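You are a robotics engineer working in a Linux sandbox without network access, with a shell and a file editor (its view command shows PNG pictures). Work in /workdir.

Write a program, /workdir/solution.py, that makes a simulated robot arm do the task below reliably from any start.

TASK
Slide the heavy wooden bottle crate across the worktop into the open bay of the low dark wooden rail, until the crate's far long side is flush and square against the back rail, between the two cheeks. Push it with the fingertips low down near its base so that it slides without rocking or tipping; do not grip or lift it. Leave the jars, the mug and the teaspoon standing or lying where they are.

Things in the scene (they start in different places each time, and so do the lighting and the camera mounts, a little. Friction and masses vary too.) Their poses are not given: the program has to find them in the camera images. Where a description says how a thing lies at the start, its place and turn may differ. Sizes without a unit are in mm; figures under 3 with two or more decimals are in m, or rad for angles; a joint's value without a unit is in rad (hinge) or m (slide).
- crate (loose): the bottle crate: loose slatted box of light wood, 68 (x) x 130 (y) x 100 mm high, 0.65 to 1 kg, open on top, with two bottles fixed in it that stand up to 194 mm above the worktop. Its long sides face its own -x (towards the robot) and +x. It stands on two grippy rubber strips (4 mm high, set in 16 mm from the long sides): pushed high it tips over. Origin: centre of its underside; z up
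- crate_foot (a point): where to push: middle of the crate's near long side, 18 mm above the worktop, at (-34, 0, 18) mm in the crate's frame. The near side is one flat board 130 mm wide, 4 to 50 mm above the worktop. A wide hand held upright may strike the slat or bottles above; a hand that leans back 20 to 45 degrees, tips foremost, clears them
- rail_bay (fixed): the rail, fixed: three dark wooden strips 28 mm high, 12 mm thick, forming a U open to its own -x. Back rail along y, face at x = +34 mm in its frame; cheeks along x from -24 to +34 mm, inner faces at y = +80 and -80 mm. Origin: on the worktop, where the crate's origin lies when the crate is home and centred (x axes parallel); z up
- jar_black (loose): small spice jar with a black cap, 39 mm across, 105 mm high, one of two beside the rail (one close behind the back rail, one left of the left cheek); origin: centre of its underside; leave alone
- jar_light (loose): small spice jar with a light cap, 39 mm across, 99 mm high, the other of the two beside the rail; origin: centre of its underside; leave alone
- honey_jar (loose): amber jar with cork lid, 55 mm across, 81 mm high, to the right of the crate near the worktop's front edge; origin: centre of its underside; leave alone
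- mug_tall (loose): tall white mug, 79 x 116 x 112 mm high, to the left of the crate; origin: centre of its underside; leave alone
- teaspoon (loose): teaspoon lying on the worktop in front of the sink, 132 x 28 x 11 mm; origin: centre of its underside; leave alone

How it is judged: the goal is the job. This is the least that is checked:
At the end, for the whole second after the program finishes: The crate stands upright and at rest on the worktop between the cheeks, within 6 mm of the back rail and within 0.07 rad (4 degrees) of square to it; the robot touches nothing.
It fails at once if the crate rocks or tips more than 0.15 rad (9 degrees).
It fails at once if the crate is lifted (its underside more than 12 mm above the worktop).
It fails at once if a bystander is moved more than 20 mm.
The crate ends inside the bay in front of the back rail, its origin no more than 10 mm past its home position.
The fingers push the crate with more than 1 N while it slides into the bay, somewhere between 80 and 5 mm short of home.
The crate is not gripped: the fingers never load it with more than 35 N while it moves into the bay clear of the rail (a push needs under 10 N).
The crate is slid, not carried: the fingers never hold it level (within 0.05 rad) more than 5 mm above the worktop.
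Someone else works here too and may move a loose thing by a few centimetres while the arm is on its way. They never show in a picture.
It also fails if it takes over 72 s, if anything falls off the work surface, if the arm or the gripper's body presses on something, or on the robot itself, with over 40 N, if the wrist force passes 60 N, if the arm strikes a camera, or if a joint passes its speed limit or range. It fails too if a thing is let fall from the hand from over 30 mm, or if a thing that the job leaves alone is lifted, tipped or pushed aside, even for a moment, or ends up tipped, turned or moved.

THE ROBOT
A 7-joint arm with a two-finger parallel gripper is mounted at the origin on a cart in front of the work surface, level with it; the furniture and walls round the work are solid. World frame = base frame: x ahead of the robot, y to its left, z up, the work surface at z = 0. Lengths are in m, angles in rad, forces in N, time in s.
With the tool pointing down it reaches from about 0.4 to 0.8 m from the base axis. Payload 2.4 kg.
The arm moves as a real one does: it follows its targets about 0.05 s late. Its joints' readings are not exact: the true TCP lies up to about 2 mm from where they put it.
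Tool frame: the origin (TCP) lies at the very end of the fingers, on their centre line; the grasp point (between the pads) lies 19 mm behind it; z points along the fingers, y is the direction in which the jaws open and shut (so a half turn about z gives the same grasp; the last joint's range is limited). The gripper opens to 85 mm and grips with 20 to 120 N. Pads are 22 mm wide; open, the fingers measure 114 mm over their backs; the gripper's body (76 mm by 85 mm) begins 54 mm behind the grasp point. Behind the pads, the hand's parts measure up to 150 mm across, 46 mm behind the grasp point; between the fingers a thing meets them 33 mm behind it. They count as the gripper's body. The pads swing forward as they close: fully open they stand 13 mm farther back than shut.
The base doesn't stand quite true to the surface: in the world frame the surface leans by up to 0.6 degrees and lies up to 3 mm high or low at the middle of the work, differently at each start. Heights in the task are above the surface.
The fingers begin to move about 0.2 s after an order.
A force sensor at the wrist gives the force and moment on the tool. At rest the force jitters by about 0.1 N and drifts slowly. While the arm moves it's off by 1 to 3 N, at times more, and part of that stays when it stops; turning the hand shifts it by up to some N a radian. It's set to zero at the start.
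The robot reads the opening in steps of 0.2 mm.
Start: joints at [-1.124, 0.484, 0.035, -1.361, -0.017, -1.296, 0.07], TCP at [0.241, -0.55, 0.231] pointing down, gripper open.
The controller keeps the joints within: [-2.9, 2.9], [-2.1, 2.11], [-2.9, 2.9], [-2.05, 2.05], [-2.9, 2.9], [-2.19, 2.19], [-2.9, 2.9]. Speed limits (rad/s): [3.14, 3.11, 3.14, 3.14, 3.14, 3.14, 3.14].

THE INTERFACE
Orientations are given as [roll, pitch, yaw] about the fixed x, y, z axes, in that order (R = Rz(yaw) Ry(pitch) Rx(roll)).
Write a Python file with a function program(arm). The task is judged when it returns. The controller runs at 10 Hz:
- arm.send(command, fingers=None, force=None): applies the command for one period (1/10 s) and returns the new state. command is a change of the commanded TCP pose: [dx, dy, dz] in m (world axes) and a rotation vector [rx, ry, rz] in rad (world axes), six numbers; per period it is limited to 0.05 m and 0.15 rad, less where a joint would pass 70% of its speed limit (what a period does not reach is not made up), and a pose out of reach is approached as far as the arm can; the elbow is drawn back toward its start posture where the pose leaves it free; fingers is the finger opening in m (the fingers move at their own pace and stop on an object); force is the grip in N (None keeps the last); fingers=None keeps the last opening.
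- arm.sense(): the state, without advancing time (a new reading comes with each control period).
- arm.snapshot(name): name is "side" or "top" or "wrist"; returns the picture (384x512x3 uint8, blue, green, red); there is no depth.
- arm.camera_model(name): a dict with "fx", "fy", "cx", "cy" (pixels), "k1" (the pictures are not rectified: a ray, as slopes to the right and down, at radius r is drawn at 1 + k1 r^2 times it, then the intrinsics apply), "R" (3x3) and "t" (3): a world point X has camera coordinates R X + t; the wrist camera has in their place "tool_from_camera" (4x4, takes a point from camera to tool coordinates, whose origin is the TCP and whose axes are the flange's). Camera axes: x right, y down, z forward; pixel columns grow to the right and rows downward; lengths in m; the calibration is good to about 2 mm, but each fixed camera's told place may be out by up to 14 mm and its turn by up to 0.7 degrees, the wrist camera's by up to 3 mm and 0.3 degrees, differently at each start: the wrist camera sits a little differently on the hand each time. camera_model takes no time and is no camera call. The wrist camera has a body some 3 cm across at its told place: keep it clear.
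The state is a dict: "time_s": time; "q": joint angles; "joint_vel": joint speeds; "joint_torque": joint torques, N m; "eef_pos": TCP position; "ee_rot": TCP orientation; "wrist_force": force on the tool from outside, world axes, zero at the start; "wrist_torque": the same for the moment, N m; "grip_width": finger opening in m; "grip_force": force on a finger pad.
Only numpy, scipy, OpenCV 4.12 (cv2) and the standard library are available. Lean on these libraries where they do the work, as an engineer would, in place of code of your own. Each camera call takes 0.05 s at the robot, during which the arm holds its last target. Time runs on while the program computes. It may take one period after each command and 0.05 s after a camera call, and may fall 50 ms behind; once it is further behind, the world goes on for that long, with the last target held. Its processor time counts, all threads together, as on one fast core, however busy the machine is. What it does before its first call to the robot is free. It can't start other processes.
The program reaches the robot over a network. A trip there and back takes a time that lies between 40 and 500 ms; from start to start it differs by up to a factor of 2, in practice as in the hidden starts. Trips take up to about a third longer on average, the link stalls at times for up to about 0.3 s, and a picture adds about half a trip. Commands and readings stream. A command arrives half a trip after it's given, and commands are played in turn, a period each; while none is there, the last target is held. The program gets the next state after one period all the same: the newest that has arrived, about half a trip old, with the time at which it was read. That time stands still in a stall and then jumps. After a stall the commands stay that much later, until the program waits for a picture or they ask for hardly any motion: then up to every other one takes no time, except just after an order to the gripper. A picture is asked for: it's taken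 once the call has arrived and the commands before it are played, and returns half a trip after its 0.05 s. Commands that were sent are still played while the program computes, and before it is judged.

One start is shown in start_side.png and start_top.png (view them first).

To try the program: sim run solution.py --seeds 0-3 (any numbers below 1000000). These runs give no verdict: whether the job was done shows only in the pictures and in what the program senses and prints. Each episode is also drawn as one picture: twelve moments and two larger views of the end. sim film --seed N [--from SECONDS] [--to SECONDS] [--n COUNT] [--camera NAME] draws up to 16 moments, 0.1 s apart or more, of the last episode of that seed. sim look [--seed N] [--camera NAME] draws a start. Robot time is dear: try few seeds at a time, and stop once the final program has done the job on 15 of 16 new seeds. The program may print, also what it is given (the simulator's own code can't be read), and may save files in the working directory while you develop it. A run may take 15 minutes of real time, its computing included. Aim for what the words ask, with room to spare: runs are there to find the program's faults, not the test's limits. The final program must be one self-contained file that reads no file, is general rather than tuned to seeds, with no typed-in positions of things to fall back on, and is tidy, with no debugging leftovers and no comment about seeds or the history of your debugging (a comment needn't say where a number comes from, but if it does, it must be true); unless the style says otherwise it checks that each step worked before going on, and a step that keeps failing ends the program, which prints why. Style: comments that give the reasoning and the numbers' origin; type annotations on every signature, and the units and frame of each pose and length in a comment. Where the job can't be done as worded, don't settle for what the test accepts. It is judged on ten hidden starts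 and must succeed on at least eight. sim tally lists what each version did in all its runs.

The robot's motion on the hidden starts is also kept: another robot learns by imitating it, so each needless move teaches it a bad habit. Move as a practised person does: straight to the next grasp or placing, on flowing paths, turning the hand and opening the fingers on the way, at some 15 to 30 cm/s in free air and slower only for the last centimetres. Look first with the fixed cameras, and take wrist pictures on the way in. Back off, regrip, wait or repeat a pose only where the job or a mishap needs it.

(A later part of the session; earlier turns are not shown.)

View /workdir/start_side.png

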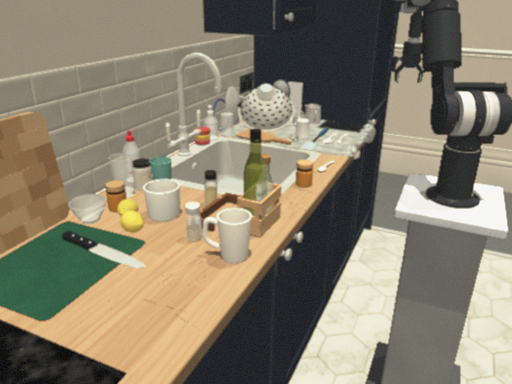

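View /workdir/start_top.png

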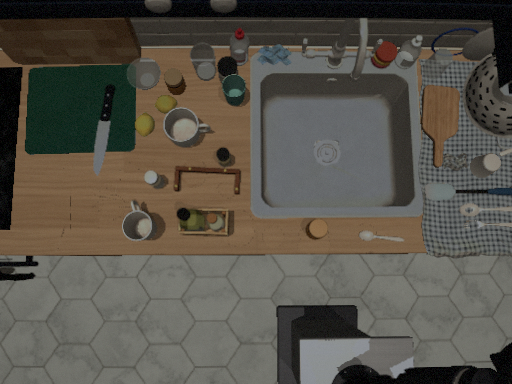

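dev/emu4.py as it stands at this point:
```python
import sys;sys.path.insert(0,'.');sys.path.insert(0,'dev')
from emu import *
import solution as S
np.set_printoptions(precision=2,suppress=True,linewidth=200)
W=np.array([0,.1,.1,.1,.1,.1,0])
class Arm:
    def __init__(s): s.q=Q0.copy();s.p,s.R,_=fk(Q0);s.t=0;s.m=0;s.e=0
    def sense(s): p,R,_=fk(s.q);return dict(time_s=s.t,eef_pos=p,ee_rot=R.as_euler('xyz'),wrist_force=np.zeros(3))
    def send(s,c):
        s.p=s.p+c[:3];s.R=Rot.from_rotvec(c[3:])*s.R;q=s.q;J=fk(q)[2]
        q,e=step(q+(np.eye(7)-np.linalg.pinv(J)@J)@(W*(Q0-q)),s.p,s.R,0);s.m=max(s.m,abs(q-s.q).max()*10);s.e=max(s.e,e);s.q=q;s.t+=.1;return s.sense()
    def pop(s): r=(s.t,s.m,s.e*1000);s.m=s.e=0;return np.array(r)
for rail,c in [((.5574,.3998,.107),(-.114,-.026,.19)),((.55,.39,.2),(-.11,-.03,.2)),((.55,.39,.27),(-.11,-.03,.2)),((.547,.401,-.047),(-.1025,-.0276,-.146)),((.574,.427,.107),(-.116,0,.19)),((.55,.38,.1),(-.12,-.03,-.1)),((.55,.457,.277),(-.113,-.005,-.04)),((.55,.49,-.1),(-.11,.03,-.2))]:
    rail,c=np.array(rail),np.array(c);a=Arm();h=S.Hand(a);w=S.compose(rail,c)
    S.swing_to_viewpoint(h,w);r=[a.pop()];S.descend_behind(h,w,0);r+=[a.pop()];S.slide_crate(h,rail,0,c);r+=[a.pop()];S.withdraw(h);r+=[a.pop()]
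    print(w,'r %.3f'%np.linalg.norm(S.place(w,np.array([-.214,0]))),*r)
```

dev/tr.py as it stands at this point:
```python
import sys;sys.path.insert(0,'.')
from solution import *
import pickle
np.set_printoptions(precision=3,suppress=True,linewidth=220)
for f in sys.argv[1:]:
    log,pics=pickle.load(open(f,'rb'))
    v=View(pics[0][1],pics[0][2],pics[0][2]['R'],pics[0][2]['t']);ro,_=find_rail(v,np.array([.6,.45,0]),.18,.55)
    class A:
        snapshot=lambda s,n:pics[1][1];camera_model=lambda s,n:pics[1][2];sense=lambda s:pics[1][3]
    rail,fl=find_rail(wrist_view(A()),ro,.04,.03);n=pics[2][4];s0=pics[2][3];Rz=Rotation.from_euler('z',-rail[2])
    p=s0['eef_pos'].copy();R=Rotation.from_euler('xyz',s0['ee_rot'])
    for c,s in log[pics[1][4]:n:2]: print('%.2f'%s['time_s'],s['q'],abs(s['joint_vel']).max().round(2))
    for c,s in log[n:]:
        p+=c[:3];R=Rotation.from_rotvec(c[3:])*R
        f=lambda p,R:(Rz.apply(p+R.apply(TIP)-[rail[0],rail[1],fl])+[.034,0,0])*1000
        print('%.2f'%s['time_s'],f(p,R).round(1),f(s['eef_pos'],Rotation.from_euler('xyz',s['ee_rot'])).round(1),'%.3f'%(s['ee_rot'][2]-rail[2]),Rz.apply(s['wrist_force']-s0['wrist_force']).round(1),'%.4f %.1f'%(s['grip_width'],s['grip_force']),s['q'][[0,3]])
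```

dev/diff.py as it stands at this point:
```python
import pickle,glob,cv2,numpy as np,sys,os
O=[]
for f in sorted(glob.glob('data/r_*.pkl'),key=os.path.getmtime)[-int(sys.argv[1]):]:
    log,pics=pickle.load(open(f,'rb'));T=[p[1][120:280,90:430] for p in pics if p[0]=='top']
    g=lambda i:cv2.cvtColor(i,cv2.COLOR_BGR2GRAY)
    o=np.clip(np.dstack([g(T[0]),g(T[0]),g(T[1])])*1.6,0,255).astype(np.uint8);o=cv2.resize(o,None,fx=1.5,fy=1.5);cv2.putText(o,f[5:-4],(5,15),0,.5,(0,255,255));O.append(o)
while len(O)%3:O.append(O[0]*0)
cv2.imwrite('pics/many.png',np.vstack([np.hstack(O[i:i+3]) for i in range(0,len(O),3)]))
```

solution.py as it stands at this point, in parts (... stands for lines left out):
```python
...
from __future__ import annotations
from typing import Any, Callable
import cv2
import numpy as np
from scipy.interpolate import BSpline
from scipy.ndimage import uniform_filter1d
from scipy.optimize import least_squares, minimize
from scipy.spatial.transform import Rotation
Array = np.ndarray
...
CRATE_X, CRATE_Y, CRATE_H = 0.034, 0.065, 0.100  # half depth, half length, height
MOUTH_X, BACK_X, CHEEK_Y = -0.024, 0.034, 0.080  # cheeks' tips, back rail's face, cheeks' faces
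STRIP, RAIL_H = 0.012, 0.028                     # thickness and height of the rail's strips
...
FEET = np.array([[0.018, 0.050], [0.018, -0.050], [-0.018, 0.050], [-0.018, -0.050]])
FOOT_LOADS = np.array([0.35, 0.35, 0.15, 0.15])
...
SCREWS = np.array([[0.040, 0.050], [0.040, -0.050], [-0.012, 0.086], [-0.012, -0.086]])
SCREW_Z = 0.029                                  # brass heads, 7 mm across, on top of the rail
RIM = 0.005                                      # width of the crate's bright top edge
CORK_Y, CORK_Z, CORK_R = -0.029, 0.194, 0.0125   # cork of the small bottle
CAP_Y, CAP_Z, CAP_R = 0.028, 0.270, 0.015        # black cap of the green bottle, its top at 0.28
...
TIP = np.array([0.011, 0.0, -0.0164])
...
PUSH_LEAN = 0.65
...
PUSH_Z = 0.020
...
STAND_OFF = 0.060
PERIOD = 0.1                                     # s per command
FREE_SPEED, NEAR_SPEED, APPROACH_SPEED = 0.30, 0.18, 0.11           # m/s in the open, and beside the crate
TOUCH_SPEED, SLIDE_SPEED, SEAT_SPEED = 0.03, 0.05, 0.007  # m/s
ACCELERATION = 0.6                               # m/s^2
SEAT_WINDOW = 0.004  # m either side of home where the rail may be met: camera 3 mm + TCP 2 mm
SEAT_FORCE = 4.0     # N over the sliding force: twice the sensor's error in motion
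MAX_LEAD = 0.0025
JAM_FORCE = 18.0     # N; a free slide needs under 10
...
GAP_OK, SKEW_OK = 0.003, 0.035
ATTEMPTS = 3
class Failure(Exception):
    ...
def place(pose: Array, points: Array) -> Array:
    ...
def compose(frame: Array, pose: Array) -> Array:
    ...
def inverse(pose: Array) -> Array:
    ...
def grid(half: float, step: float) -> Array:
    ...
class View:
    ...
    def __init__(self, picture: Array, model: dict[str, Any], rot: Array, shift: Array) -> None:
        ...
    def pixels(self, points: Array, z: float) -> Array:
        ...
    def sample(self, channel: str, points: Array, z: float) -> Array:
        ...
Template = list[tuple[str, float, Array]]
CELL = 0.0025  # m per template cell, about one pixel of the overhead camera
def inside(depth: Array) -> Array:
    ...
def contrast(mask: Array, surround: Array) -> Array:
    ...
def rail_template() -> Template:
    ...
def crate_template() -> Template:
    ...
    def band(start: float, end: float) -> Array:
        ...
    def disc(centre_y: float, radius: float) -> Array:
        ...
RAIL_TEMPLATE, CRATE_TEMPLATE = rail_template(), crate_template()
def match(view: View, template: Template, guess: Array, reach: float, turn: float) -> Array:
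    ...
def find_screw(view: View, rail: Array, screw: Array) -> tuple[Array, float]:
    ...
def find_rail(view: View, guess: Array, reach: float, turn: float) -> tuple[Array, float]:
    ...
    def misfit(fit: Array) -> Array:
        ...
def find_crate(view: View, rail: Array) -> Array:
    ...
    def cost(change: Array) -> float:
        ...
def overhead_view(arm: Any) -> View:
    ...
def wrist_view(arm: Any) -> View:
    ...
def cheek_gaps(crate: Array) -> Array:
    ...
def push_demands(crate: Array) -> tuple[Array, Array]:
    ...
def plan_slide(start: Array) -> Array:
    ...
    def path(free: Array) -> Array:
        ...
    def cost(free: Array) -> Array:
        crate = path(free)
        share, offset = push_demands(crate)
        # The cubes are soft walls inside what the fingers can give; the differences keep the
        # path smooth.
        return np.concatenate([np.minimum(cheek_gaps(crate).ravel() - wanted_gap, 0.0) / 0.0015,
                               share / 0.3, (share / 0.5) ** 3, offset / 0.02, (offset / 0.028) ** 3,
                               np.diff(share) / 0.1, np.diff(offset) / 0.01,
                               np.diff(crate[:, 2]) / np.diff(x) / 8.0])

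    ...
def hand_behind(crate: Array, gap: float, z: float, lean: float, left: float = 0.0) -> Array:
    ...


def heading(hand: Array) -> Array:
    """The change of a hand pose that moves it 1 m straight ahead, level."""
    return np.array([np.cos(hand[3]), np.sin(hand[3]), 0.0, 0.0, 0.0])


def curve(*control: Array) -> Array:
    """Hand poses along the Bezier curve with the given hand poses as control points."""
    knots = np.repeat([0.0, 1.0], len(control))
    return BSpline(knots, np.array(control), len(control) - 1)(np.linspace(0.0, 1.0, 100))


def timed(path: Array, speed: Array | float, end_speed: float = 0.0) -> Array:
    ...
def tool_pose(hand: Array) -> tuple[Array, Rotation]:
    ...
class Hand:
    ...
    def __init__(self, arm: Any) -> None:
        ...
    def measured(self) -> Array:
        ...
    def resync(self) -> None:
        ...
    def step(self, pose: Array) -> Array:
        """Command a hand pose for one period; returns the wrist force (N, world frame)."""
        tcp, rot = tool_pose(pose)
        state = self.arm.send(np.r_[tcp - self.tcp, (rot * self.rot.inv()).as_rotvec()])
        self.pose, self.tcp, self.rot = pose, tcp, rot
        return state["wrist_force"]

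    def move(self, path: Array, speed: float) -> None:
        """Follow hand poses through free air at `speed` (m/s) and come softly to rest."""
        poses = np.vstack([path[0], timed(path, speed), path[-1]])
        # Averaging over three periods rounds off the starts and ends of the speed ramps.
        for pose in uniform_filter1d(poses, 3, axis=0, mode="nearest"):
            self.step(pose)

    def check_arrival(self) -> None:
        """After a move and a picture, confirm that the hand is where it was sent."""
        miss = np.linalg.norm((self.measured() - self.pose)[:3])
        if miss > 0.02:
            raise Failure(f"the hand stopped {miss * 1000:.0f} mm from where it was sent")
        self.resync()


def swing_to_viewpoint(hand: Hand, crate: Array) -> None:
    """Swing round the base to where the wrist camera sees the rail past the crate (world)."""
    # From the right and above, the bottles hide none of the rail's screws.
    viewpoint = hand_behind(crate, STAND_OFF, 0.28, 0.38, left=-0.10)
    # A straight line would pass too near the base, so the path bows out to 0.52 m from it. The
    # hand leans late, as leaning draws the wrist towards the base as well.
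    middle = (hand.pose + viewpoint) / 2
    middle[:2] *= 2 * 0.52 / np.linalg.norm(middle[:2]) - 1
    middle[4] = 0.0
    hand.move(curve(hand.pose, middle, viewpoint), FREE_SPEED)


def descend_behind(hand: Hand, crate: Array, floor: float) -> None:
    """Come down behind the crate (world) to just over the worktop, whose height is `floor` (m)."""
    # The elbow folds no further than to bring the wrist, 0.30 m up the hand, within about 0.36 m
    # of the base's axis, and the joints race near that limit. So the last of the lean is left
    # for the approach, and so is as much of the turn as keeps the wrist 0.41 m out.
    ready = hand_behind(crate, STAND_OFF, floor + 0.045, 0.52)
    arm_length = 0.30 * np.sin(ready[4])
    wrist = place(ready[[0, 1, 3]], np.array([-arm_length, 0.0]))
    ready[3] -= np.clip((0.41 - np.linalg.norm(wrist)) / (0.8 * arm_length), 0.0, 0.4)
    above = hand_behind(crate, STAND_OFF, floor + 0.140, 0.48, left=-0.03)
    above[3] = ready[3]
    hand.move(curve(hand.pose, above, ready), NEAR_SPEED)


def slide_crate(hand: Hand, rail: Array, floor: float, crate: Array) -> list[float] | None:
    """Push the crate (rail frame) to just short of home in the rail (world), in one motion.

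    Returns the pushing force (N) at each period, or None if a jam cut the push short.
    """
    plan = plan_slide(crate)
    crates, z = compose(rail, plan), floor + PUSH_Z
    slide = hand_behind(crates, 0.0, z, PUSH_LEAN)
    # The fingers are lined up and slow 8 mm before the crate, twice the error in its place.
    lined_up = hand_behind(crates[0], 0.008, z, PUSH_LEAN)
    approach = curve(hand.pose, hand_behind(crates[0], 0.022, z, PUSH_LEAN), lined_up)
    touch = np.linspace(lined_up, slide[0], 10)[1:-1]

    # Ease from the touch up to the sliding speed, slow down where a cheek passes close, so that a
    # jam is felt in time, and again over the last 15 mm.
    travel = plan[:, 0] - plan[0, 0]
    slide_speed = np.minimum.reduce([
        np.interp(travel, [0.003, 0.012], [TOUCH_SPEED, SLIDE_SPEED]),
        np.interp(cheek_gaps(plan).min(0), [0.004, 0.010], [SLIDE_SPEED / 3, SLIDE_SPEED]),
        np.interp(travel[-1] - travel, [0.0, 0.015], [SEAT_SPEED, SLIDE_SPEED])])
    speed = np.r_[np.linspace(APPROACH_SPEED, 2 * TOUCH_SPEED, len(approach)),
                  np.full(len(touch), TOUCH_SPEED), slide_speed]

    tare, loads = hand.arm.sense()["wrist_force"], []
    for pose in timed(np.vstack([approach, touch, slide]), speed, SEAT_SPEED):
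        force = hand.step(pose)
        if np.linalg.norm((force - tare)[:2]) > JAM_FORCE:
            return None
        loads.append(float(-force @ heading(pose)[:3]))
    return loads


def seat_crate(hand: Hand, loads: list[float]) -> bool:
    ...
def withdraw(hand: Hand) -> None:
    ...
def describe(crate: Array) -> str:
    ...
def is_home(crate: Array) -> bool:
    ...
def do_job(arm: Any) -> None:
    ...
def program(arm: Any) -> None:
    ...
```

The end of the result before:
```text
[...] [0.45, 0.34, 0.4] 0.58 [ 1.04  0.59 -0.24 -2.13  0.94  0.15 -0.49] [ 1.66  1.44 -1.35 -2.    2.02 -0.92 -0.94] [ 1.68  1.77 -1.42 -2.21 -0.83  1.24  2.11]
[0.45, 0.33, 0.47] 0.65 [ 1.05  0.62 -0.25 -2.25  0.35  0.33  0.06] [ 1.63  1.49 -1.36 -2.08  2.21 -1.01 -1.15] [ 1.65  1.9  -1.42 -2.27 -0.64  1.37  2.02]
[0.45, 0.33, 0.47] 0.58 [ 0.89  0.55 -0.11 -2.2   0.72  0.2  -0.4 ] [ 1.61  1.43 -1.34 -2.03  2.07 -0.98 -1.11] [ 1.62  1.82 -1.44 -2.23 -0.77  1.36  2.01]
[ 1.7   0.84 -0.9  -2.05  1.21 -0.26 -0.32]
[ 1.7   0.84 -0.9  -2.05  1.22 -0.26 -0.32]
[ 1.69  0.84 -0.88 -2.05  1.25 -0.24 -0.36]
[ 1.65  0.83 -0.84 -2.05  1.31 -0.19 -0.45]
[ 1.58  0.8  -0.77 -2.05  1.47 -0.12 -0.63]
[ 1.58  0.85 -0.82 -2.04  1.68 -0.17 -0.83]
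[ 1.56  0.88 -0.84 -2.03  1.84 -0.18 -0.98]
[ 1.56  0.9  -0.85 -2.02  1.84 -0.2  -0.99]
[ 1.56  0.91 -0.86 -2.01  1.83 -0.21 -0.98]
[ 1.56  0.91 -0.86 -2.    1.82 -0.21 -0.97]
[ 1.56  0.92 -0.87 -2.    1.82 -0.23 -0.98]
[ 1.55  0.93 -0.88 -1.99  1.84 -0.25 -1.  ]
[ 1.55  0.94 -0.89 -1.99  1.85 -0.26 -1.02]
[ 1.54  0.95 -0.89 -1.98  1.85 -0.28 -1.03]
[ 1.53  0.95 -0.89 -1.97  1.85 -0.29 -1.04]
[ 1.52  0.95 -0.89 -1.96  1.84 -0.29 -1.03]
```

```bash
cd /workdir; python3 - <<'E'
s=open('solution.py').read()
s=s.replace('''    arm_length = 0.30 * np.sin(ready[4])
    wrist = place(ready[[0, 1, 3]], np.array([-arm_length, 0.0]))
    ready[3] -= np.clip((0.41 - np.linalg.norm(wrist)) / (0.8 * arm_length), 0.0, 0.4)
''','''    ready[3] -= np.interp(wrist_radius(ready), [0.36, 0.41], [0.35, 0.0])
''').replace('''def curve(''','''def wrist_radius(hand: Array) -> Array:
    """Distance (m) from the base's axis to the wrist joint, 0.30 m up the hand, for hand poses."""
    x, y, _, yaw, lean = hand.T
    behind = 0.30 * np.sin(lean)
    return np.hypot(x - behind * np.cos(yaw), y - behind * np.sin(yaw))


def curve(''').replace('''    # The fingers are lined up and slow 8 mm before the crate, twice the error in its place.
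    lined_up = hand_behind(crates[0], 0.008, z, PUSH_LEAN)
    approach = curve(hand.pose, hand_behind(crates[0], 0.022, z, PUSH_LEAN), lined_up)
''','''    # Near the base the hand gives up what lean it can spare (the camera then still clears the
    # bottles by 5 mm), which lets the wrist stay further out.
    slide[:, 4] -= np.interp(wrist_radius(slide).min(), [0.385, 0.40], [0.05, 0.0])
    # The fingers are lined up, level and slow 8 mm before the crate, twice the error in its place.
    lined_up = hand_behind(crates[0], 0.008, z, slide[0, 4] - 0.02)
    low = hand_behind(crates[0], 0.025, z, 0.0)
    low[3:] = (hand.pose[3:] + lined_up[3:]) / 2
    approach = curve(hand.pose, low, lined_up)
''').replace('''    hand.move(curve(hand.pose, middle, viewpoint), FREE_SPEED)''','''    path = curve(hand.pose, middle, viewpoint)
    # The shoulder has to swing round as the wrist comes in, so the last quarter slows down.
    hand.move(path, np.interp(np.linspace(0, 1, len(path)), [0.72, 1], [FREE_SPEED, APPROACH_SPEED]))''').replace("def move(self, path: Array, speed: float)","def move(self, path: Array, speed: Array | float)").replace("miss > 0.02","miss > 0.04")
s=s.replace("STAND_OFF, 0.28, 0.38, left=-0.10)","STAND_OFF, 0.29, 0.36, left=-0.09)")
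open('solution.py','w').write(s)
E
OMP_NUM_THREADS=1 python3 dev/emu4.py; (cat solution.py; echo TOUCH=0; cat dev/rec.txt) > dev/run.py; sim run dev/run.py --seeds 20,12,32,40,41,42
```

```text
[0.45 0.36 0.3 ] r 0.385 [4.3  1.02 0.01] [6.3  1.88 0.01] [10.5   1.51  0.01] [11.4   0.28  0.  ]
[0.45 0.34 0.4 ] r 0.358 [4.2  1.01 0.01] [6.2  2.5  0.01] [10.5   3.05  0.01] [11.4   0.36  0.  ]
[0.45 0.33 0.47] r 0.351 [4.1  0.5  0.01] [6.1  2.53 0.01] [10.4   1.34  0.01] [11.3   0.4   0.01]
[ 0.44  0.38 -0.19] r 0.480 [4.6  0.58 0.01] [6.6  1.07 0.  ] [10.7   0.32  0.01] [11.6   0.28  0.01]
[0.46 0.41 0.3 ] r 0.434 [4.5  0.54 0.  ] [6.5  1.89 0.01] [10.5   0.25  0.01] [11.4   0.27  0.  ]
[0.43 0.34 0.  ] r 0.403 [4.4  1.81 0.01] [6.4  1.46 0.01] [10.8   0.73  0.01] [11.7  0.3  0. ]
[0.44 0.42 0.24] r 0.439 [4.6  0.54 0.01] [6.6  1.83 0.01] [10.4   0.28  0.01] [11.3   0.27  0.  ]
[ 0.44  0.53 -0.3 ] r 0.640 [5.3  0.59 0.  ] [7.3  0.38 0.  ] [11.4   0.22  0.01] [12.3   0.22  0.01]
seed 20: ran (15.52 s, 0.26 s of it while the program computed)
  peaks (forces smoothed over 0.04 s; joint_speed as a share of its limit): {'wrist_N': 19.01, 'joint_speed': 0.58}
  printed:
    start: crate 113.8 mm short of home, -26.1 mm to the left, turned +10.5 deg
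    rail at [0.5576 0.4008 0.108 ], worktop at -1.0 mm
    before the push: crate 113.7 mm short of home, -25.7 mm to the left, turned +11.0 deg
    felt the rail 1.1
    after the push: crate 0.6 mm short of home, +0.2 mm to the left, turned +0.8 deg
    done: the crate is home
    data/r_258639.pkl
seed 12: ran (15.48 s, 0.25 s of it while the program computed)
  peaks (forces smoothed over 0.04 s; joint_speed as a share of its limit): {'wrist_N': 28.68, 'joint_speed': 0.23}
  printed:
    start: crate 102.5 mm short of home, -27.6 mm to the left, turned -8.4 deg
    rail at [ 0.5468  0.4004 -0.0513], worktop at +0.4 mm
    before the push: crate 102.6 mm short of home, -27.7 mm to the left, turned -8.4 deg
    felt the rail -1.6
    after the push: crate 1.0 mm short of home, -2.0 mm to the left, turned +0.2 deg
    done: the crate is home
    data/r_267435.pkl
seed 32: ran (16.37 s, 0.24 s of it while the program computed)
  peaks (forces smoothed over 0.04 s; joint_speed as a share of its limit): {'wrist_N': 22.58, 'joint_speed': 0.24}
  printed:
    start: crate 105.2 mm short of home, +26.9 mm to the left, turned +2.6 deg
    rail at [0.5485 0.414  0.0208], worktop at +0.7 mm
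    before the push: crate 105.3 mm short of home, +27.6 mm to the left, turned +2.8 deg
    felt the rail -0.7
    after the push: crate 0.7 mm short of home, -0.5 mm to the left, turned +0.2 deg
    done: the crate is home
    data/r_293394.pkl
seed 40: ran (15.47 s, 0.25 s of it while the program computed)
  peaks (forces smoothed over 0.04 s; joint_speed as a share of its limit): {'wrist_N': 17.33, 'joint_speed': 0.17}
  printed:
    start: crate 101.5 mm short of home, +26.6 mm to the left, turned -3.6 deg
    rail at [ 0.5415  0.4061 -0.0757], worktop at -1.3 mm
    before the push: crate 101.6 mm short of home, +27.0 mm to the left, turned -3.5 deg
    felt the rail 0.7
    after the push: crate -1.1 mm short of home, -0.6 mm to the left, turned +0.4 deg
    done: the crate is home
    data/r_268829.pkl
seed 41: ran (15.3 s, 0.24 s of it while the program computed)
  peaks (forces smoothed over 0.04 s; joint_speed as a share of its limit): {'wrist_N': 28.84, 'joint_speed': 0.46}
  printed:
    start: crate 99.6 mm short of home, -8.1 mm to the left, turned +2.7 deg
    rail at [0.5592 0.4557 0.231 ], worktop at -0.5 mm
    before the push: crate 99.6 mm short of home, -8.1 mm to the left, turned +2.9 deg
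    felt the rail -0.3
    after the push: crate -0.2 mm short of home, -0.5 mm to the left, turned +0.2 deg
    done: the crate is home
    data/r_278844.pkl
seed 42: ran (16.27 s, 0.28 s of it while the program computed)
  peaks (forces smoothed over 0.04 s; joint_speed as a share of its limit): {'wrist_N': 28.22, 'joint_speed': 0.58}
  printed:
    start: crate 123.0 mm short of home, +29.4 mm to the left, turned +7.0 deg
    rail at [0.584  0.4018 0.1761], worktop at +0.9 mm
    before the push: crate 123.0 mm short of home, +29.5 mm to the left, turned +6.9 deg
    felt the rail -0.7
    after the push: crate -0.1 mm short of home, -0.9 mm to the left, turned -0.2 deg
    done: the crate is home
    data/r_249758.pkl
seed 12 drawn, picture: /workdir/pics/film_20_12.png
seed 20 drawn, picture: /workdir/pics/film_20_20.png
seed 32 drawn, picture: /workdir/pics/film_20_32.png
seed 40 drawn, picture: /workdir/pics/film_20_40.png
seed 41 drawn, picture: /workdir/pics/film_20_41.png
seed 42 drawn, picture: /workdir/pics/film_20_42.png
6 run
```

```bash
cd /workdir; python3 dev/tr.py data/r_278844.pkl | tail -n +10; python3 dev/tr.py data/r_267435.pkl | tail -n +10; python3 dev/diff.py 6; sim film --seed 41 --from 8.5 --to 13 --n 8 --camera wrist
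```

View /workdir/pics/many.png

```text
7.13 [ 1.548  0.697 -0.579 -2.042 -0.184 -0.146  1.042] 0.37
7.68 [-157.1  -12.4   43.6] [-159.4  -12.5   45.2] 0.047 [ 0.1 -0.1 -0.1] 0.0853 0.0 [ 1.559 -2.035]
7.78 [-150.3  -12.1   38.9] [-159.4  -12.5   45.2] 0.047 [ 0.1 -0.2 -0.2] 0.0853 0.0 [ 1.559 -2.035]
7.88 [-142.3  -11.8   33.7] [-157.7  -11.1   44.5] 0.047 [-0.1 -0.2 -0. ] 0.0853 0.0 [ 1.559 -2.032]
7.98 [-134.6  -11.5   29.2] [-151.3  -10.2   40.4] 0.047 [-0.1  1.2  0.1] 0.0853 0.0 [ 1.554 -2.024]
8.08 [-127.3  -11.2   25.5] [-143.1  -10.9   34.2] 0.049 [0.5 0.1 0.3] 0.0853 0.0 [ 1.547 -2.014]
8.18 [-120.5  -10.9   22.7] [-135.2  -11.5   28.8] 0.049 [0.1 0.7 0.3] 0.0853 0.0 [ 1.542 -2.004]
8.28 [-114.1  -10.6   20.8] [-127.8  -11.5   25. ] 0.050 [ 0.8 -0.7  0.4] 0.0853 0.0 [ 1.54  -1.994]
8.38 [-108.4  -10.3   20. ] [-120.8  -11.1   22.4] 0.050 [ 0.1  0.1 -0.5] 0.0853 0.0 [ 1.539 -1.985]
8.48 [-105.1  -10.2   20. ] [-114.   -11.5   20.6] 0.049 [-0.2  0.6 -0. ] 0.0853 0.0 [ 1.54  -1.977]
8.58 [-102.4  -10.    20. ] [-108.1  -11.4   19.8] 0.049 [ 0.5  1.5 -0.1] 0.0853 0.0 [ 1.543 -1.97 ]
8.68 [-99.7  -9.9  20. ] [-104.9  -11.2   19.5] 0.051 [ 0.9  0.1 -0.2] 0.0853 0.0 [ 1.546 -1.965]
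8.78 [-96.9  -9.8  20. ] [-102.4  -10.3   19.9] 0.051 [ 0.1 -0.2  0.7] 0.0853 0.0 [ 1.546 -1.961]
8.88 [-93.8  -9.7  20. ] [-100.    -9.9   20. ] 0.051 [-2.2 -0.5  1.4] 0.0853 1.3 [ 1.547 -1.956]
8.98 [-90.2  -9.5  20. ] [-97.5 -10.2  19.9] 0.061 [-3.4  0.1  1.4] 0.0853 1.9 [ 1.54  -1.953]
9.08 [-85.7  -9.2  20. ] [-94.4 -10.   19.9] 0.067 [-4.2 -0.7  3.2] 0.0853 2.3 [ 1.527 -1.95 ]
9.18 [-80.9  -8.8  20. ] [-90.8  -9.6  19.8] 0.074 [-4.5 -0.4  2.6] 0.0853 2.3 [ 1.511 -1.945]
9.28 [-76.1  -8.3  20. ] [-86.2  -9.3  19.8] 0.082 [-4.3 -0.6  2. ] 0.0853 2.2 [ 1.493 -1.939]
9.38 [-71.3  -7.6  20. ] [-81.3  -9.   19.8] 0.088 [-3.9 -0.4  1.1] 0.0853 2.0 [ 1.476 -1.931]
9.48 [-66.5  -6.8  20. ] [-76.2  -8.3  19.9] 0.091 [-2.8 -0.1  0.4] 0.0853 1.7 [ 1.46  -1.921]
9.58 [-61.8  -6.1  20. ] [-71.4  -7.6  20.2] 0.089 [-2.4 -0.6 -2.3] 0.0853 1.5 [ 1.448 -1.909]
9.68 [-57.1  -5.4  20. ] [-66.5  -6.5  20.7] 0.083 [-2.1 -0.3 -1.3] 0.0853 1.5 [ 1.44  -1.895]
9.78 [-52.4  -4.7  20. ] [-61.8  -5.6  20.6] 0.077 [-2.5  0.2 -0.9] 0.0853 1.5 [ 1.434 -1.88 ]
9.88 [-47.6  -4.1  20. ] [-57.4  -4.9  20.2] 0.071 [-2.9  0.3 -1. ] 0.0853 1.5 [ 1.427 -1.865]
9.98 [-42.9  -3.6  20. ] [-52.7  -4.3  19.9] 0.064 [-3.9 -0.4  0.1] 0.0853 1.6 [ 1.421 -1.85 ]
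10.05 [-38.1  -3.   20. ] [-49.5  -3.9  20. ] 0.059 [-2.9 -0.  -0.8] 0.0853 1.5 [ 1.416 -1.841]
10.18 [-33.4  -2.5  20. ] [-43.2  -3.2  20. ] 0.050 [-1.7 -0.5 -1. ] 0.0853 1.4 [ 1.407 -1.822]
10.28 [-28.6  -2.1  20. ] [-41.9  -3.2  19.9] 0.049 [-3.6  1.6 -1.6] 0.0853 1.5 [ 1.405 -1.818]
10.38 [-23.9  -1.6  20. ] [-38.4  -2.9  19.9] 0.043 [-3.4 -0.7 -0.5] 0.0853 1.8 [ 1.4   -1.806]
10.48 [-19.2  -1.2  20. ] [-33.   -2.2  20. ] 0.036 [-3.2 -0.1 -1.4] 0.0853 1.5 [ 1.393 -1.79 ]
10.58 [-15.1  -0.8  20. ] [-28.2  -1.7  19.8] 0.029 [-3.6 -0.9  1.6] 0.0853 2.1 [ 1.386 -1.776]
10.68 [-11.8  -0.7  20. ] [-23.7  -0.8  19.7] 0.021 [-5.  -1.2  4.3] 0.0853 2.8 [ 1.38  -1.761]
10.78 [-9.3 -0.6 20. ] [-19.1   0.1  19.6] 0.014 [-4.6 -0.7  3.9] 0.0853 2.7 [ 1.375 -1.746]
10.88 [-7.5 -0.5 20. ] [-15.    0.7  19.6] 0.008 [-4.7 -0.7  4.7] 0.0853 2.7 [ 1.369 -1.733]
10.98 [-6.  -0.5 20. ] [-11.6   0.6  19.8] 0.004 [-3.9  0.7  1.2] 0.0853 1.9 [ 1.364 -1.724]
11.08 [-5.  -0.5 20. ] [-9.  -0.1 19.9] 0.001 [-2.7  0.7 -1.4] 0.0853 1.3 [ 1.36  -1.718]
11.18 [-4.  -0.5 20. ] [-7.2 -0.7 19.9] -0.001 [-1.9  1.  -1. ] 0.0853 1.4 [ 1.356 -1.714]
11.28 [-4.  -0.5 20. ] [-6.  -0.9 19.8] -0.003 [-3.   0.3 -0.3] 0.0853 1.7 [ 1.353 -1.711]
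11.38 [-3.5 -0.5 20. ] [-5.  -1.  19.8] -0.002 [-3.  -0.2 -0.9] 0.0853 1.6 [ 1.35  -1.709]
11.48 [-2.8 -0.5 20. ] [-4.  -0.9 19.8] -0.002 [-2.2 -0.4 -0.7] 0.0853 1.5 [ 1.348 -1.707]
11.58 [-2.1 -0.5 20. ] [-3.9 -0.9 19.8] -0.002 [-2.4 -0.5 -0.6] 0.0853 1.4 [ 1.348 -1.706]
11.68 [-1.4 -0.5 20. ] [-3.5 -0.9 19.8] -0.001 [-3.  -0.7 -0.4] 0.0853 1.6 [ 1.347 -1.705]
11.78 [-1.  -0.5 20. ] [-2.8 -0.7 19.8] -0.001 [-2.9 -0.6 -0.6] 0.0853 1.6 [ 1.345 -1.704]
11.88 [-0.3 -0.5 20. ] [-2.  -0.6 19.8] -0.001 [-3.  -0.4 -1.1] 0.0853 1.6 [ 1.344 -1.702]
11.98 [ 0.4 -0.5 20. ] [-1.4 -0.5 19.8] -0.000 [-3.1 -0.4 -1.2] 0.0853 1.5 [ 1.342 -1.701]
12.08 [ 1.1 -0.5 20. ] [-1.  -0.4 19.8] -0.000 [-3.5 -0.4 -1.1] 0.0853 1.6 [ 1.341 -1.7  ]
12.18 [ 1.5 -0.5 20. ] [-0.5 -0.3 19.8] -0.000 [-5.7  0.4 -0.8] 0.0853 2.7 [ 1.34  -1.698]
12.28 [ 2.  -0.5 20. ] [-0.3 -0.3 19.6] -0.001 [-11.7  -0.5   5.2] 0.0853 5.8 [ 1.339 -1.697]
12.38 [ 1.3 -0.5 20. ] [-0.2 -0.3 19.5] -0.000 [-17.4  -1.1  10. ] 0.0853 8.7 [ 1.338 -1.696]
12.48 [-1.6 -0.5 20.2] [-0.1 -0.3 19.5] -0.000 [-20.5  -1.4  12.6] 0.0853 10.3 [ 1.338 -1.696]
12.58 [-8.1 -0.5 21.3] [-0.1 -0.3 19.4] 0.000 [-23.9  -2.   15.9] 0.0853 11.9 [ 1.338 -1.695]
12.68 [-18.1  -0.5  24.6] [-0.2 -0.2 19.4] 0.000 [-17.3  -3.9  13.5] 0.0853 8.8 [ 1.338 -1.695]
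12.78 [-28.5  -0.5  30.3] [-1.2  0.5 19.7] 0.002 [1.1 0.1 0.1] 0.0853 0.0 [ 1.342 -1.699]
12.88 [-36.6  -0.5  37. ] [-7.7 -0.  20.3] 0.001 [ 1.7 -0.2 -1.7] 0.0853 0.0 [ 1.357 -1.714]
12.98 [-40.9  -0.5  42. ] [-18.5  -1.1  23.7] 0.001 [ 0.9 -0.7 -0.7] 0.0853 0.0 [ 1.382 -1.738]
13.08 [-42.6  -0.5  44.4] [-29.1  -0.4  30.4] 0.001 [ 0.1  0.6 -0. ] 0.0853 0.0 [ 1.411 -1.762]
13.18 [-43.   -0.5  45. ] [-37.3   0.6  37.7] 0.002 [-0.6  1.   0.7] 0.0853 0.0 [ 1.434 -1.779]
7.22 [ 1.355  0.603 -0.217 -2.016 -0.764 -0.569  2.037] 0.33
7.78 [-158.9  -14.2   43.6] [-161.3  -13.9   45.2] -0.146 [-0.  -0.1 -0.1] 0.0853 0.0 [ 1.381 -2.003]
7.88 [-151.9  -15.2   38.7] [-161.3  -13.8   45.2] -0.146 [ 0.2 -0.4 -0.2] 0.0853 0.0 [ 1.381 -2.003]
7.97 [-143.9  -16.5   33.4] [-159.4  -13.3   44. ] -0.149 [-0.9  0.3  0.7] 0.0853 0.0 [ 1.385 -2.001]
8.07 [-136.2  -17.6   28.9] [-152.1  -14.5   39.4] -0.150 [-0.8  0.7 -0.2] 0.0853 0.0 [ 1.393 -1.996]
8.18 [-128.8  -18.7   25.2] [-143.5  -16.9   33.2] -0.149 [ 0.6  0.6 -1.4] 0.0853 0.0 [ 1.403 -1.991]
8.28 [-121.9  -19.7   22.4] [-135.8  -18.4   28. ] -0.147 [ 0.5 -0.7 -0.6] 0.0853 0.0 [ 1.414 -1.985]
8.38 [-115.6  -20.7   20.6] [-128.7  -19.2   24.4] -0.147 [ 0.2 -0.4 -0.7] 0.0853 0.0 [ 1.426 -1.979]
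8.47 [-110.1  -21.5   20. ] [-121.9  -20.    21.8] -0.147 [-0.2  1.  -0.6] 0.0853 0.0 [ 1.44  -1.973]
8.57 [-107.1  -21.9   20. ] [-115.5  -20.8   20.2] -0.147 [-0.3  0.  -0.5] 0.0853 0.0 [ 1.454 -1.968]
8.68 [-104.4  -22.3   20. ] [-110.1  -21.7   19.7] -0.146 [-0.6  0.4 -0.7] 0.0853 0.0 [ 1.469 -1.963]
8.78 [-101.9  -22.7   20. ] [-107.1  -22.1   19.6] -0.145 [-0.3  0.5 -0.3] 0.0853 0.0 [ 1.477 -1.96 ]
8.88 [-100.5  -23.1   20. ] [-104.7  -21.7   19.9] -0.145 [-0.5  0.3 -0.2] 0.0853 0.0 [ 1.483 -1.957]
8.97 [-98.8 -23.3  20. ] [-102.3  -21.9   20. ] -0.142 [-5.1 -1.   2.4] 0.0853 2.3 [ 1.49  -1.956]
9.07 [-97.  -23.4  20. ] [-100.7  -21.6   20.1] -0.129 [-3.  -0.1  1.5] 0.0853 1.7 [ 1.498 -1.96 ]
9.18 [-94.7 -23.3  20. ] [-99.2 -22.1  20.1] -0.110 [-3.6 -0.5  1.2] 0.0853 1.8 [ 1.506 -1.967]
9.28 [-91.6 -22.8  20. ] [-97.3 -22.6  20. ] -0.090 [-3.9 -0.1  1.7] 0.0853 2.0 [ 1.514 -1.972]
9.38 [-87.8 -21.5  20. ] [-94.9 -22.8  20. ] -0.070 [-4.6 -0.3  1.4] 0.0853 2.0 [ 1.522 -1.977]
9.47 [-83.6 -19.3  20. ] [-91.7 -22.7  20. ] -0.050 [-4.1 -0.9  2.1] 0.0853 2.0 [ 1.528 -1.979]
9.57 [-79.3 -16.7  20. ] [-87.9 -22.4  19.8] -0.028 [-4.6 -0.6  4.3] 0.0853 2.6 [ 1.529 -1.979]
9.68 [-75.3 -13.9  20. ] [-84.2 -21.2  19.7] -0.018 [-4.7 -2.6  4.2] 0.0853 2.4 [ 1.526 -1.973]
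9.78 [-71.7 -11.2  20. ] [-79.4 -18.5  20.1] -0.018 [-1.8 -1.6 -1.8] 0.0853 1.2 [ 1.517 -1.961]
9.88 [-68.3  -8.4  20. ] [-75.2 -15.2  20. ] -0.026 [-2.6 -2.4  0.1] 0.0853 1.3 [ 1.503 -1.944]
9.97 [-64.3  -5.9  20. ] [-71.5 -12.2  19.8] -0.040 [-4.2 -2.2  3.2] 0.0853 2.0 [ 1.489 -1.924]
10.07 [-60.5  -4.1  20. ] [-68.1  -9.1  19.4] -0.056 [-3.4 -2.9  1.9] 0.0853 1.7 [ 1.475 -1.904]
10.18 [-57.6  -3.4  20. ] [-64.5  -5.4  19.7] -0.066 [-2.2 -1.5 -1.4] 0.0853 1.1 [ 1.462 -1.888]
10.28 [-54.6  -3.1  20. ] [-61.   -3.1  19.9] -0.063 [-1.5 -1.1 -0.6] 0.0853 1.2 [ 1.456 -1.878]
10.38 [-51.6  -3.2  20. ] [-58.4  -2.2  19.6] -0.049 [-5.3 -1.7  2.5] 0.0853 2.2 [ 1.455 -1.877]
10.47 [-48.2  -3.2  20. ] [-54.6  -1.4  19.9] -0.029 [-2.7 -0.4 -0.6] 0.0853 1.5 [ 1.455 -1.879]
10.57 [-43.9  -2.9  20. ] [-51.4  -1.8  19.8] -0.004 [-3.4 -0.1  0.1] 0.0853 1.9 [ 1.458 -1.886]
10.68 [-39.   -2.3  20. ] [-48.   -2.1  19.8] 0.022 [-3.4 -0.2  0.4] 0.0853 1.7 [ 1.459 -1.89 ]
10.78 [-34.6  -1.4  20. ] [-44.6  -2.4  19.7] 0.039 [-5.1  0.2  4. ] 0.0853 2.6 [ 1.457 -1.89 ]
10.88 [-30.   -0.7  20. ] [-39.6  -2.5  20. ] 0.039 [-3.   0.2 -2. ] 0.0853 1.5 [ 1.448 -1.881]
10.97 [-25.2  -0.2  20. ] [-34.5  -1.9  20.2] 0.025 [-2.2 -0.  -0.3] 0.0853 1.5 [ 1.435 -1.865]
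11.07 [-20.3  -0.1  20. ] [-30.2  -0.5  19.9] 0.012 [-2.8  0.2 -0.6] 0.0853 1.8 [ 1.422 -1.849]
11.18 [-15.7  -0.1  20. ] [-25.3   0.3  19.9] 0.004 [-2.9 -0.4 -1.7] 0.0853 1.6 [ 1.41  -1.835]
11.28 [-12.2  -0.   20. ] [-20.3   0.3  19.9] 0.000 [-3.7  0.8 -0.5] 0.0853 1.7 [ 1.399 -1.824]
11.38 [-9.5 -0.  20. ] [-15.6   0.1  20. ] -0.001 [-3.6  1.  -0.3] 0.0853 1.7 [ 1.39  -1.816]
11.47 [-7.6 -0.  20. ] [-12.   -0.2  20. ] -0.001 [-3.9  0.2  0.7] 0.0853 1.8 [ 1.383 -1.809]
11.57 [-6.1 -0.  20. ] [-9.6 -0.1 19.9] -0.001 [-4.3  0.2  3.3] 0.0853 2.3 [ 1.378 -1.803]
11.68 [-5. -0. 20.] [-8.1  0.1 19.7] -0.000 [-5.9 -0.6  6.8] 0.0853 3.1 [ 1.376 -1.799]
11.78 [-4. -0. 20.] [-7.   0.4 19.5] 0.000 [-6.1 -0.5  6.1] 0.0853 3.1 [ 1.375 -1.795]
11.88 [-4. -0. 20.] [-6.   0.5 19.5] 0.000 [-5.8 -0.3  5.9] 0.0853 3.0 [ 1.374 -1.792]
11.97 [-3.5 -0.  20. ] [-5.1  0.6 19.5] 0.000 [-5.5 -0.1  5.9] 0.0853 3.0 [ 1.374 -1.788]
12.07 [-2.8 -0.  20. ] [-4.5  0.5 19.5] -0.000 [-5.6  1.1  5.3] 0.0853 2.9 [ 1.374 -1.786]
12.18 [-2.1 -0.  20. ] [-3.9  0.4 19.5] -0.000 [-5.8  1.2  5.2] 0.0853 3.0 [ 1.375 -1.784]
12.28 [-1.4 -0.  20. ] [-3.2  0.4 19.5] -0.001 [-5.8  1.   5.5] 0.0853 3.0 [ 1.375 -1.782]
12.38 [-0.7 -0.  20. ] [-2.5  0.3 19.5] -0.001 [-5.8  0.8  5.2] 0.0853 3.0 [ 1.375 -1.779]
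12.47 [-0. -0. 20.] [-1.8  0.2 19.5] -0.001 [-7.8  0.6  6.2] 0.0853 4.0 [ 1.375 -1.777]
12.57 [ 0.7 -0.  20. ] [-1.6  0.2 19.4] -0.000 [-14.8  -1.7  11.8] 0.0853 7.4 [ 1.375 -1.775]
12.68 [-0. -0. 20.] [-1.4  0.2 19.3] 0.000 [-19.7  -3.1  14.8] 0.0853 9.8 [ 1.376 -1.773]
12.78 [-3.  -0.  20.2] [-1.4  0.3 19.3] 0.001 [-22.9  -4.4  17.4] 0.0853 11.4 [ 1.377 -1.771]
12.88 [-9.5 -0.  21.3] [-1.6  0.2 19.4] 0.000 [-9.7 -0.4  7.7] 0.0853 5.0 [ 1.38  -1.771]
12.97 [-19.4  -0.   24.6] [-2.6  0.4 20. ] -0.003 [ 1.1  0.7 -0.7] 0.0853 0.0 [ 1.386 -1.771]
13.07 [-29.8  -0.   30.4] [-8.3 -0.4 20.6] -0.003 [ 1.2  0.3 -0.4] 0.0853 0.0 [ 1.403 -1.78 ]
13.18 [-37.9  -0.   37. ] [-18.8  -1.1  23. ] -0.001 [ 0.5 -0.  -1.2] 0.0853 0.0 [ 1.43  -1.796]
13.28 [-42.2  -0.   42. ] [-30.   -0.6  29.1] 0.001 [ 0.2  0.  -1.1] 0.0853 0.0 [ 1.459 -1.811]
13.38 [-43.9  -0.   44.4] [-38.7   0.5  36.6] 0.001 [-0.4  0.4 -0.3] 0.0853 0.0 [ 1.482 -1.822]
13.47 [-44.3  -0.   45. ] [-43.2   1.2  42.4] 0.000 [-0.6  0.1 -0.2] 0.0853 0.0 [ 1.495 -1.828]
picture: /workdir/pics/part_0_41.png
```

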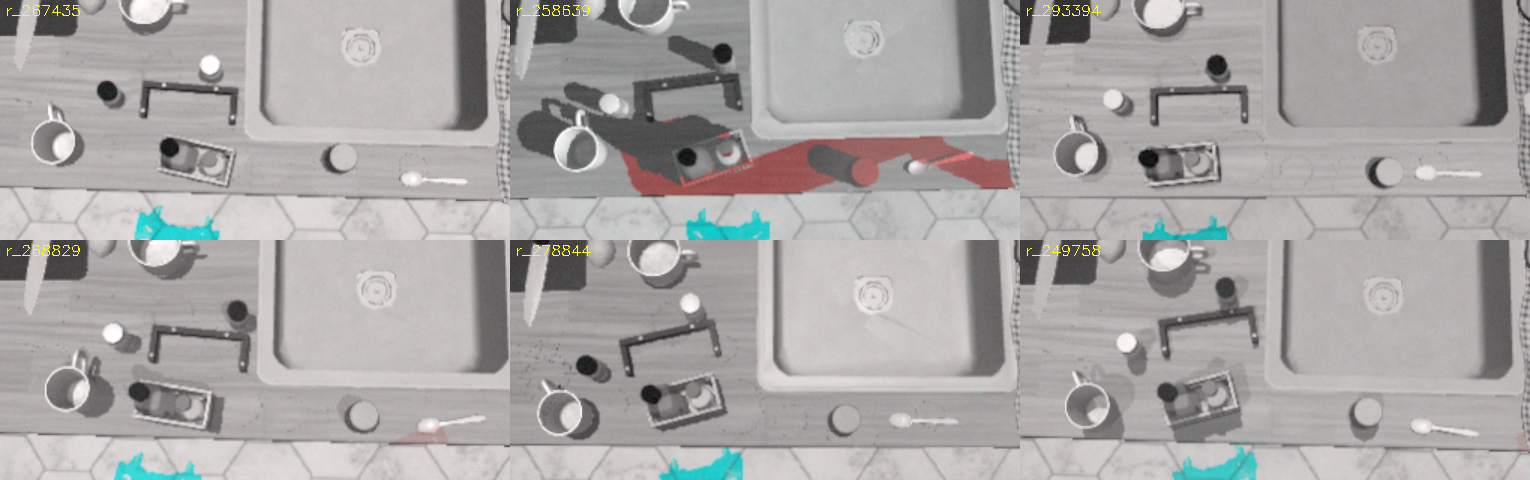

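View /workdir/pics/part_0_41.png

```bash
cd /workdir; cat > dev/feas2.py <<'E'
import sys,types
import numpy as np
np.set_printoptions(precision=2,suppress=True,linewidth=200)
src=open('solution.py').read()
for rate,acc,ftol in((8,1e9,1e-2),(5,1.0,1e-3),(5,.5,1e-3),(4,.3,1e-3)):
    S=types.ModuleType('s');exec(src.replace("np.diff(crate[:, 2]) / np.diff(x) / 8.0]",f"np.diff(crate[:, 2]) / np.diff(x) / {rate}, np.diff(crate[:,2],2)/(x[1]-x[0])/{acc}]").replace("ftol=1e-2",f"ftol={ftol}"),S.__dict__)
    print(rate,acc)
    for c in([-.1025,-.0276,-.146],[-.109,.03,.134],[-.093,.03,.2],[-.1,.027,-.06],[-.0996,-.008,.05],[-.11,.0,.2],[-.11,.05,0],[-.08,.03,0],[-.05,.008,.05]):
        try:p=S.plan_slide(np.array(c))
        except S.Failure: print(c,'no');continue
        s,o=S.push_demands(p);print(c,np.array([S.cheek_gaps(p).min()*1e3,abs(s).max(),abs(o).max()*1e3]),p[::4,2])
E
OMP_NUM_THREADS=1 python3 dev/feas2.py
```

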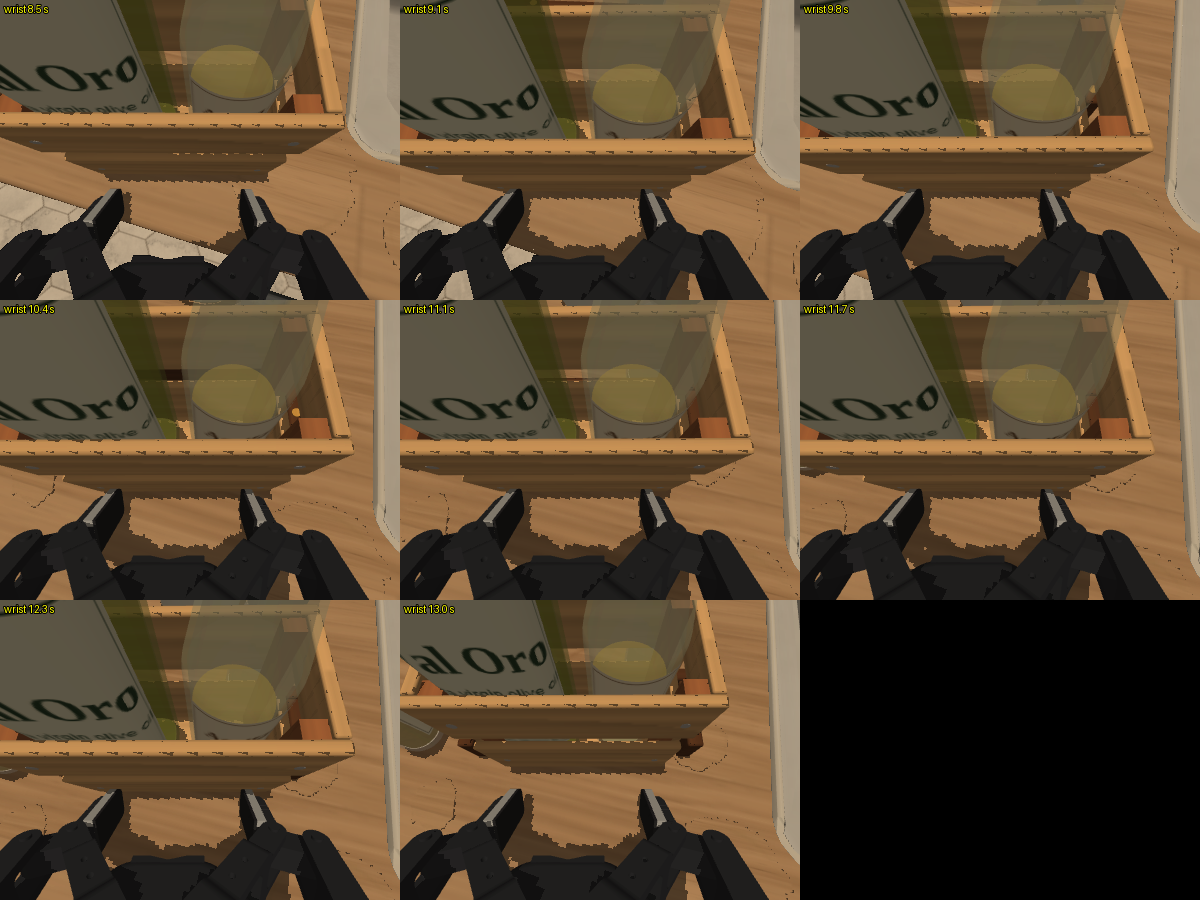

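```text
8 1000000000.0
[-0.1025, -0.0276, -0.146] [ 6.85  0.7  33.29] [-0.15 -0.05 -0.02 -0.04 -0.07 -0.02  0.04  0.02  0.    0.    0.  ]
[-0.109, 0.03, 0.134] [ 7.85  0.67 31.91] [ 0.13  0.02 -0.02 -0.01  0.03 -0.02 -0.06 -0.03 -0.   -0.    0.  ]
[-0.093, 0.03, 0.2] [ 2.89  0.8  40.38] [ 0.2   0.12  0.09  0.09  0.09  0.04 -0.01 -0.02 -0.01 -0.    0.  ]
[-0.1, 0.027, -0.06] [ 8.99  0.58 26.44] [-0.06 -0.08 -0.06 -0.06 -0.09 -0.08 -0.05 -0.03 -0.02 -0.01  0.  ]
[-0.0996, -0.008, 0.05] [13.36  0.07  3.73] [0.05 0.07 0.09 0.09 0.08 0.06 0.05 0.04 0.02 0.01 0.  ]
[-0.11, 0.0, 0.2] [13.36  0.12  7.09] [0.2  0.13 0.08 0.04 0.02 0.01 0.   0.   0.   0.   0.  ]
[-0.11, 0.05, 0] [ 4.24  0.81 38.98] [ 0.   -0.11 -0.14 -0.1  -0.04 -0.09 -0.15 -0.09 -0.04 -0.01  0.  ]
[-0.08, 0.03, 0] no
[-0.05, 0.008, 0.05] [5.38 0.06 3.54] [0.05 0.04 0.03 0.03 0.02 0.02 0.01 0.01 0.01 0.   0.  ]
5 1.0
[-0.1025, -0.0276, -0.146] [ 7.15  0.69 30.67] [-0.15 -0.09 -0.05 -0.03 -0.03 -0.01  0.    0.01  0.    0.    0.  ]
[-0.109, 0.03, 0.134] [ 8.08  0.67 29.8 ] [ 0.13  0.06  0.01 -0.01 -0.01 -0.02 -0.03 -0.02 -0.01 -0.    0.  ]
[-0.093, 0.03, 0.2] [ 3.38  0.8  38.16] [ 0.2   0.13  0.09  0.07  0.06  0.03 -0.01 -0.01 -0.01 -0.    0.  ]
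[-0.1, 0.027, -0.06] [ 9.36  0.59 24.47] [-0.06 -0.08 -0.08 -0.09 -0.09 -0.08 -0.06 -0.04 -0.02 -0.01  0.  ]
[-0.0996, -0.008, 0.05] [13.3   0.12  5.08] [0.05 0.06 0.06 0.06 0.05 0.04 0.03 0.02 0.01 0.   0.  ]
[-0.11, 0.0, 0.2] [12.87  0.19  8.94] [0.2  0.16 0.13 0.1  0.08 0.06 0.04 0.03 0.01 0.   0.  ]
[-0.11, 0.05, 0] [ 3.94  0.79 36.76] [ 0.   -0.09 -0.14 -0.16 -0.17 -0.16 -0.13 -0.09 -0.05 -0.01  0.  ]
[-0.08, 0.03, 0] no
[-0.05, 0.008, 0.05] [5.38 0.08 3.83] [0.05 0.04 0.04 0.03 0.02 0.02 0.01 0.01 0.   0.   0.  ]
5 0.5
[-0.1025, -0.0276, -0.146] [ 6.99  0.68 31.12] [-0.15 -0.1  -0.06 -0.04 -0.03 -0.02 -0.   -0.    0.    0.    0.  ]
[-0.109, 0.03, 0.134] [ 7.55  0.66 29.53] [ 0.13  0.08  0.05  0.03  0.02  0.01  0.   -0.   -0.   -0.    0.  ]
[-0.093, 0.03, 0.2] [ 2.8   0.79 36.53] [0.2  0.15 0.12 0.1  0.09 0.07 0.04 0.02 0.01 0.   0.  ]
[-0.1, 0.027, -0.06] [ 9.59  0.59 24.91] [-0.06 -0.07 -0.08 -0.08 -0.08 -0.07 -0.05 -0.03 -0.02 -0.    0.  ]
[-0.0996, -0.008, 0.05] [13.25  0.13  5.59] [0.05 0.05 0.05 0.05 0.04 0.03 0.02 0.02 0.01 0.   0.  ]
[-0.11, 0.0, 0.2] [12.91  0.19  8.97] [0.2  0.17 0.13 0.11 0.08 0.06 0.04 0.02 0.01 0.   0.  ]
[-0.11, 0.05, 0] [ 3.99  0.8  35.  ] [ 0.   -0.07 -0.11 -0.12 -0.12 -0.11 -0.1  -0.07 -0.03 -0.01  0.  ]
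[-0.08, 0.03, 0] no
[-0.05, 0.008, 0.05] [5.38 0.08 3.82] [0.05 0.04 0.04 0.03 0.02 0.02 0.01 0.01 0.   0.   0.  ]
4 0.3
[-0.1025, -0.0276, -0.146] [ 7.14  0.68 30.53] [-0.15 -0.11 -0.07 -0.05 -0.03 -0.02 -0.01 -0.   -0.   -0.    0.  ]
[-0.109, 0.03, 0.134] [ 7.67  0.66 29.05] [ 0.13  0.09  0.06  0.04  0.02  0.01  0.    0.   -0.   -0.    0.  ]
[-0.093, 0.03, 0.2] [ 3.25  0.79 36.42] [0.2  0.15 0.11 0.08 0.06 0.04 0.02 0.01 0.   0.   0.  ]
[-0.1, 0.027, -0.06] [ 9.32  0.58 23.84] [-0.06 -0.06 -0.06 -0.05 -0.05 -0.04 -0.03 -0.02 -0.01 -0.    0.  ]
[-0.0996, -0.008, 0.05] [13.26  0.15  6.07] [0.05 0.05 0.04 0.04 0.03 0.03 0.02 0.01 0.01 0.   0.  ]
[-0.11, 0.0, 0.2] [13.    0.19  9.1 ] [0.2  0.17 0.14 0.11 0.08 0.06 0.04 0.02 0.01 0.   0.  ]
[-0.11, 0.05, 0] [ 3.94  0.8  34.37] [ 0.   -0.04 -0.07 -0.09 -0.08 -0.08 -0.06 -0.04 -0.02 -0.01  0.  ]
[-0.08, 0.03, 0] no
[-0.05, 0.008, 0.05] [5.38 0.08 3.84] [0.05 0.04 0.04 0.03 0.02 0.02 0.01 0.01 0.   0.   0.  ]
```

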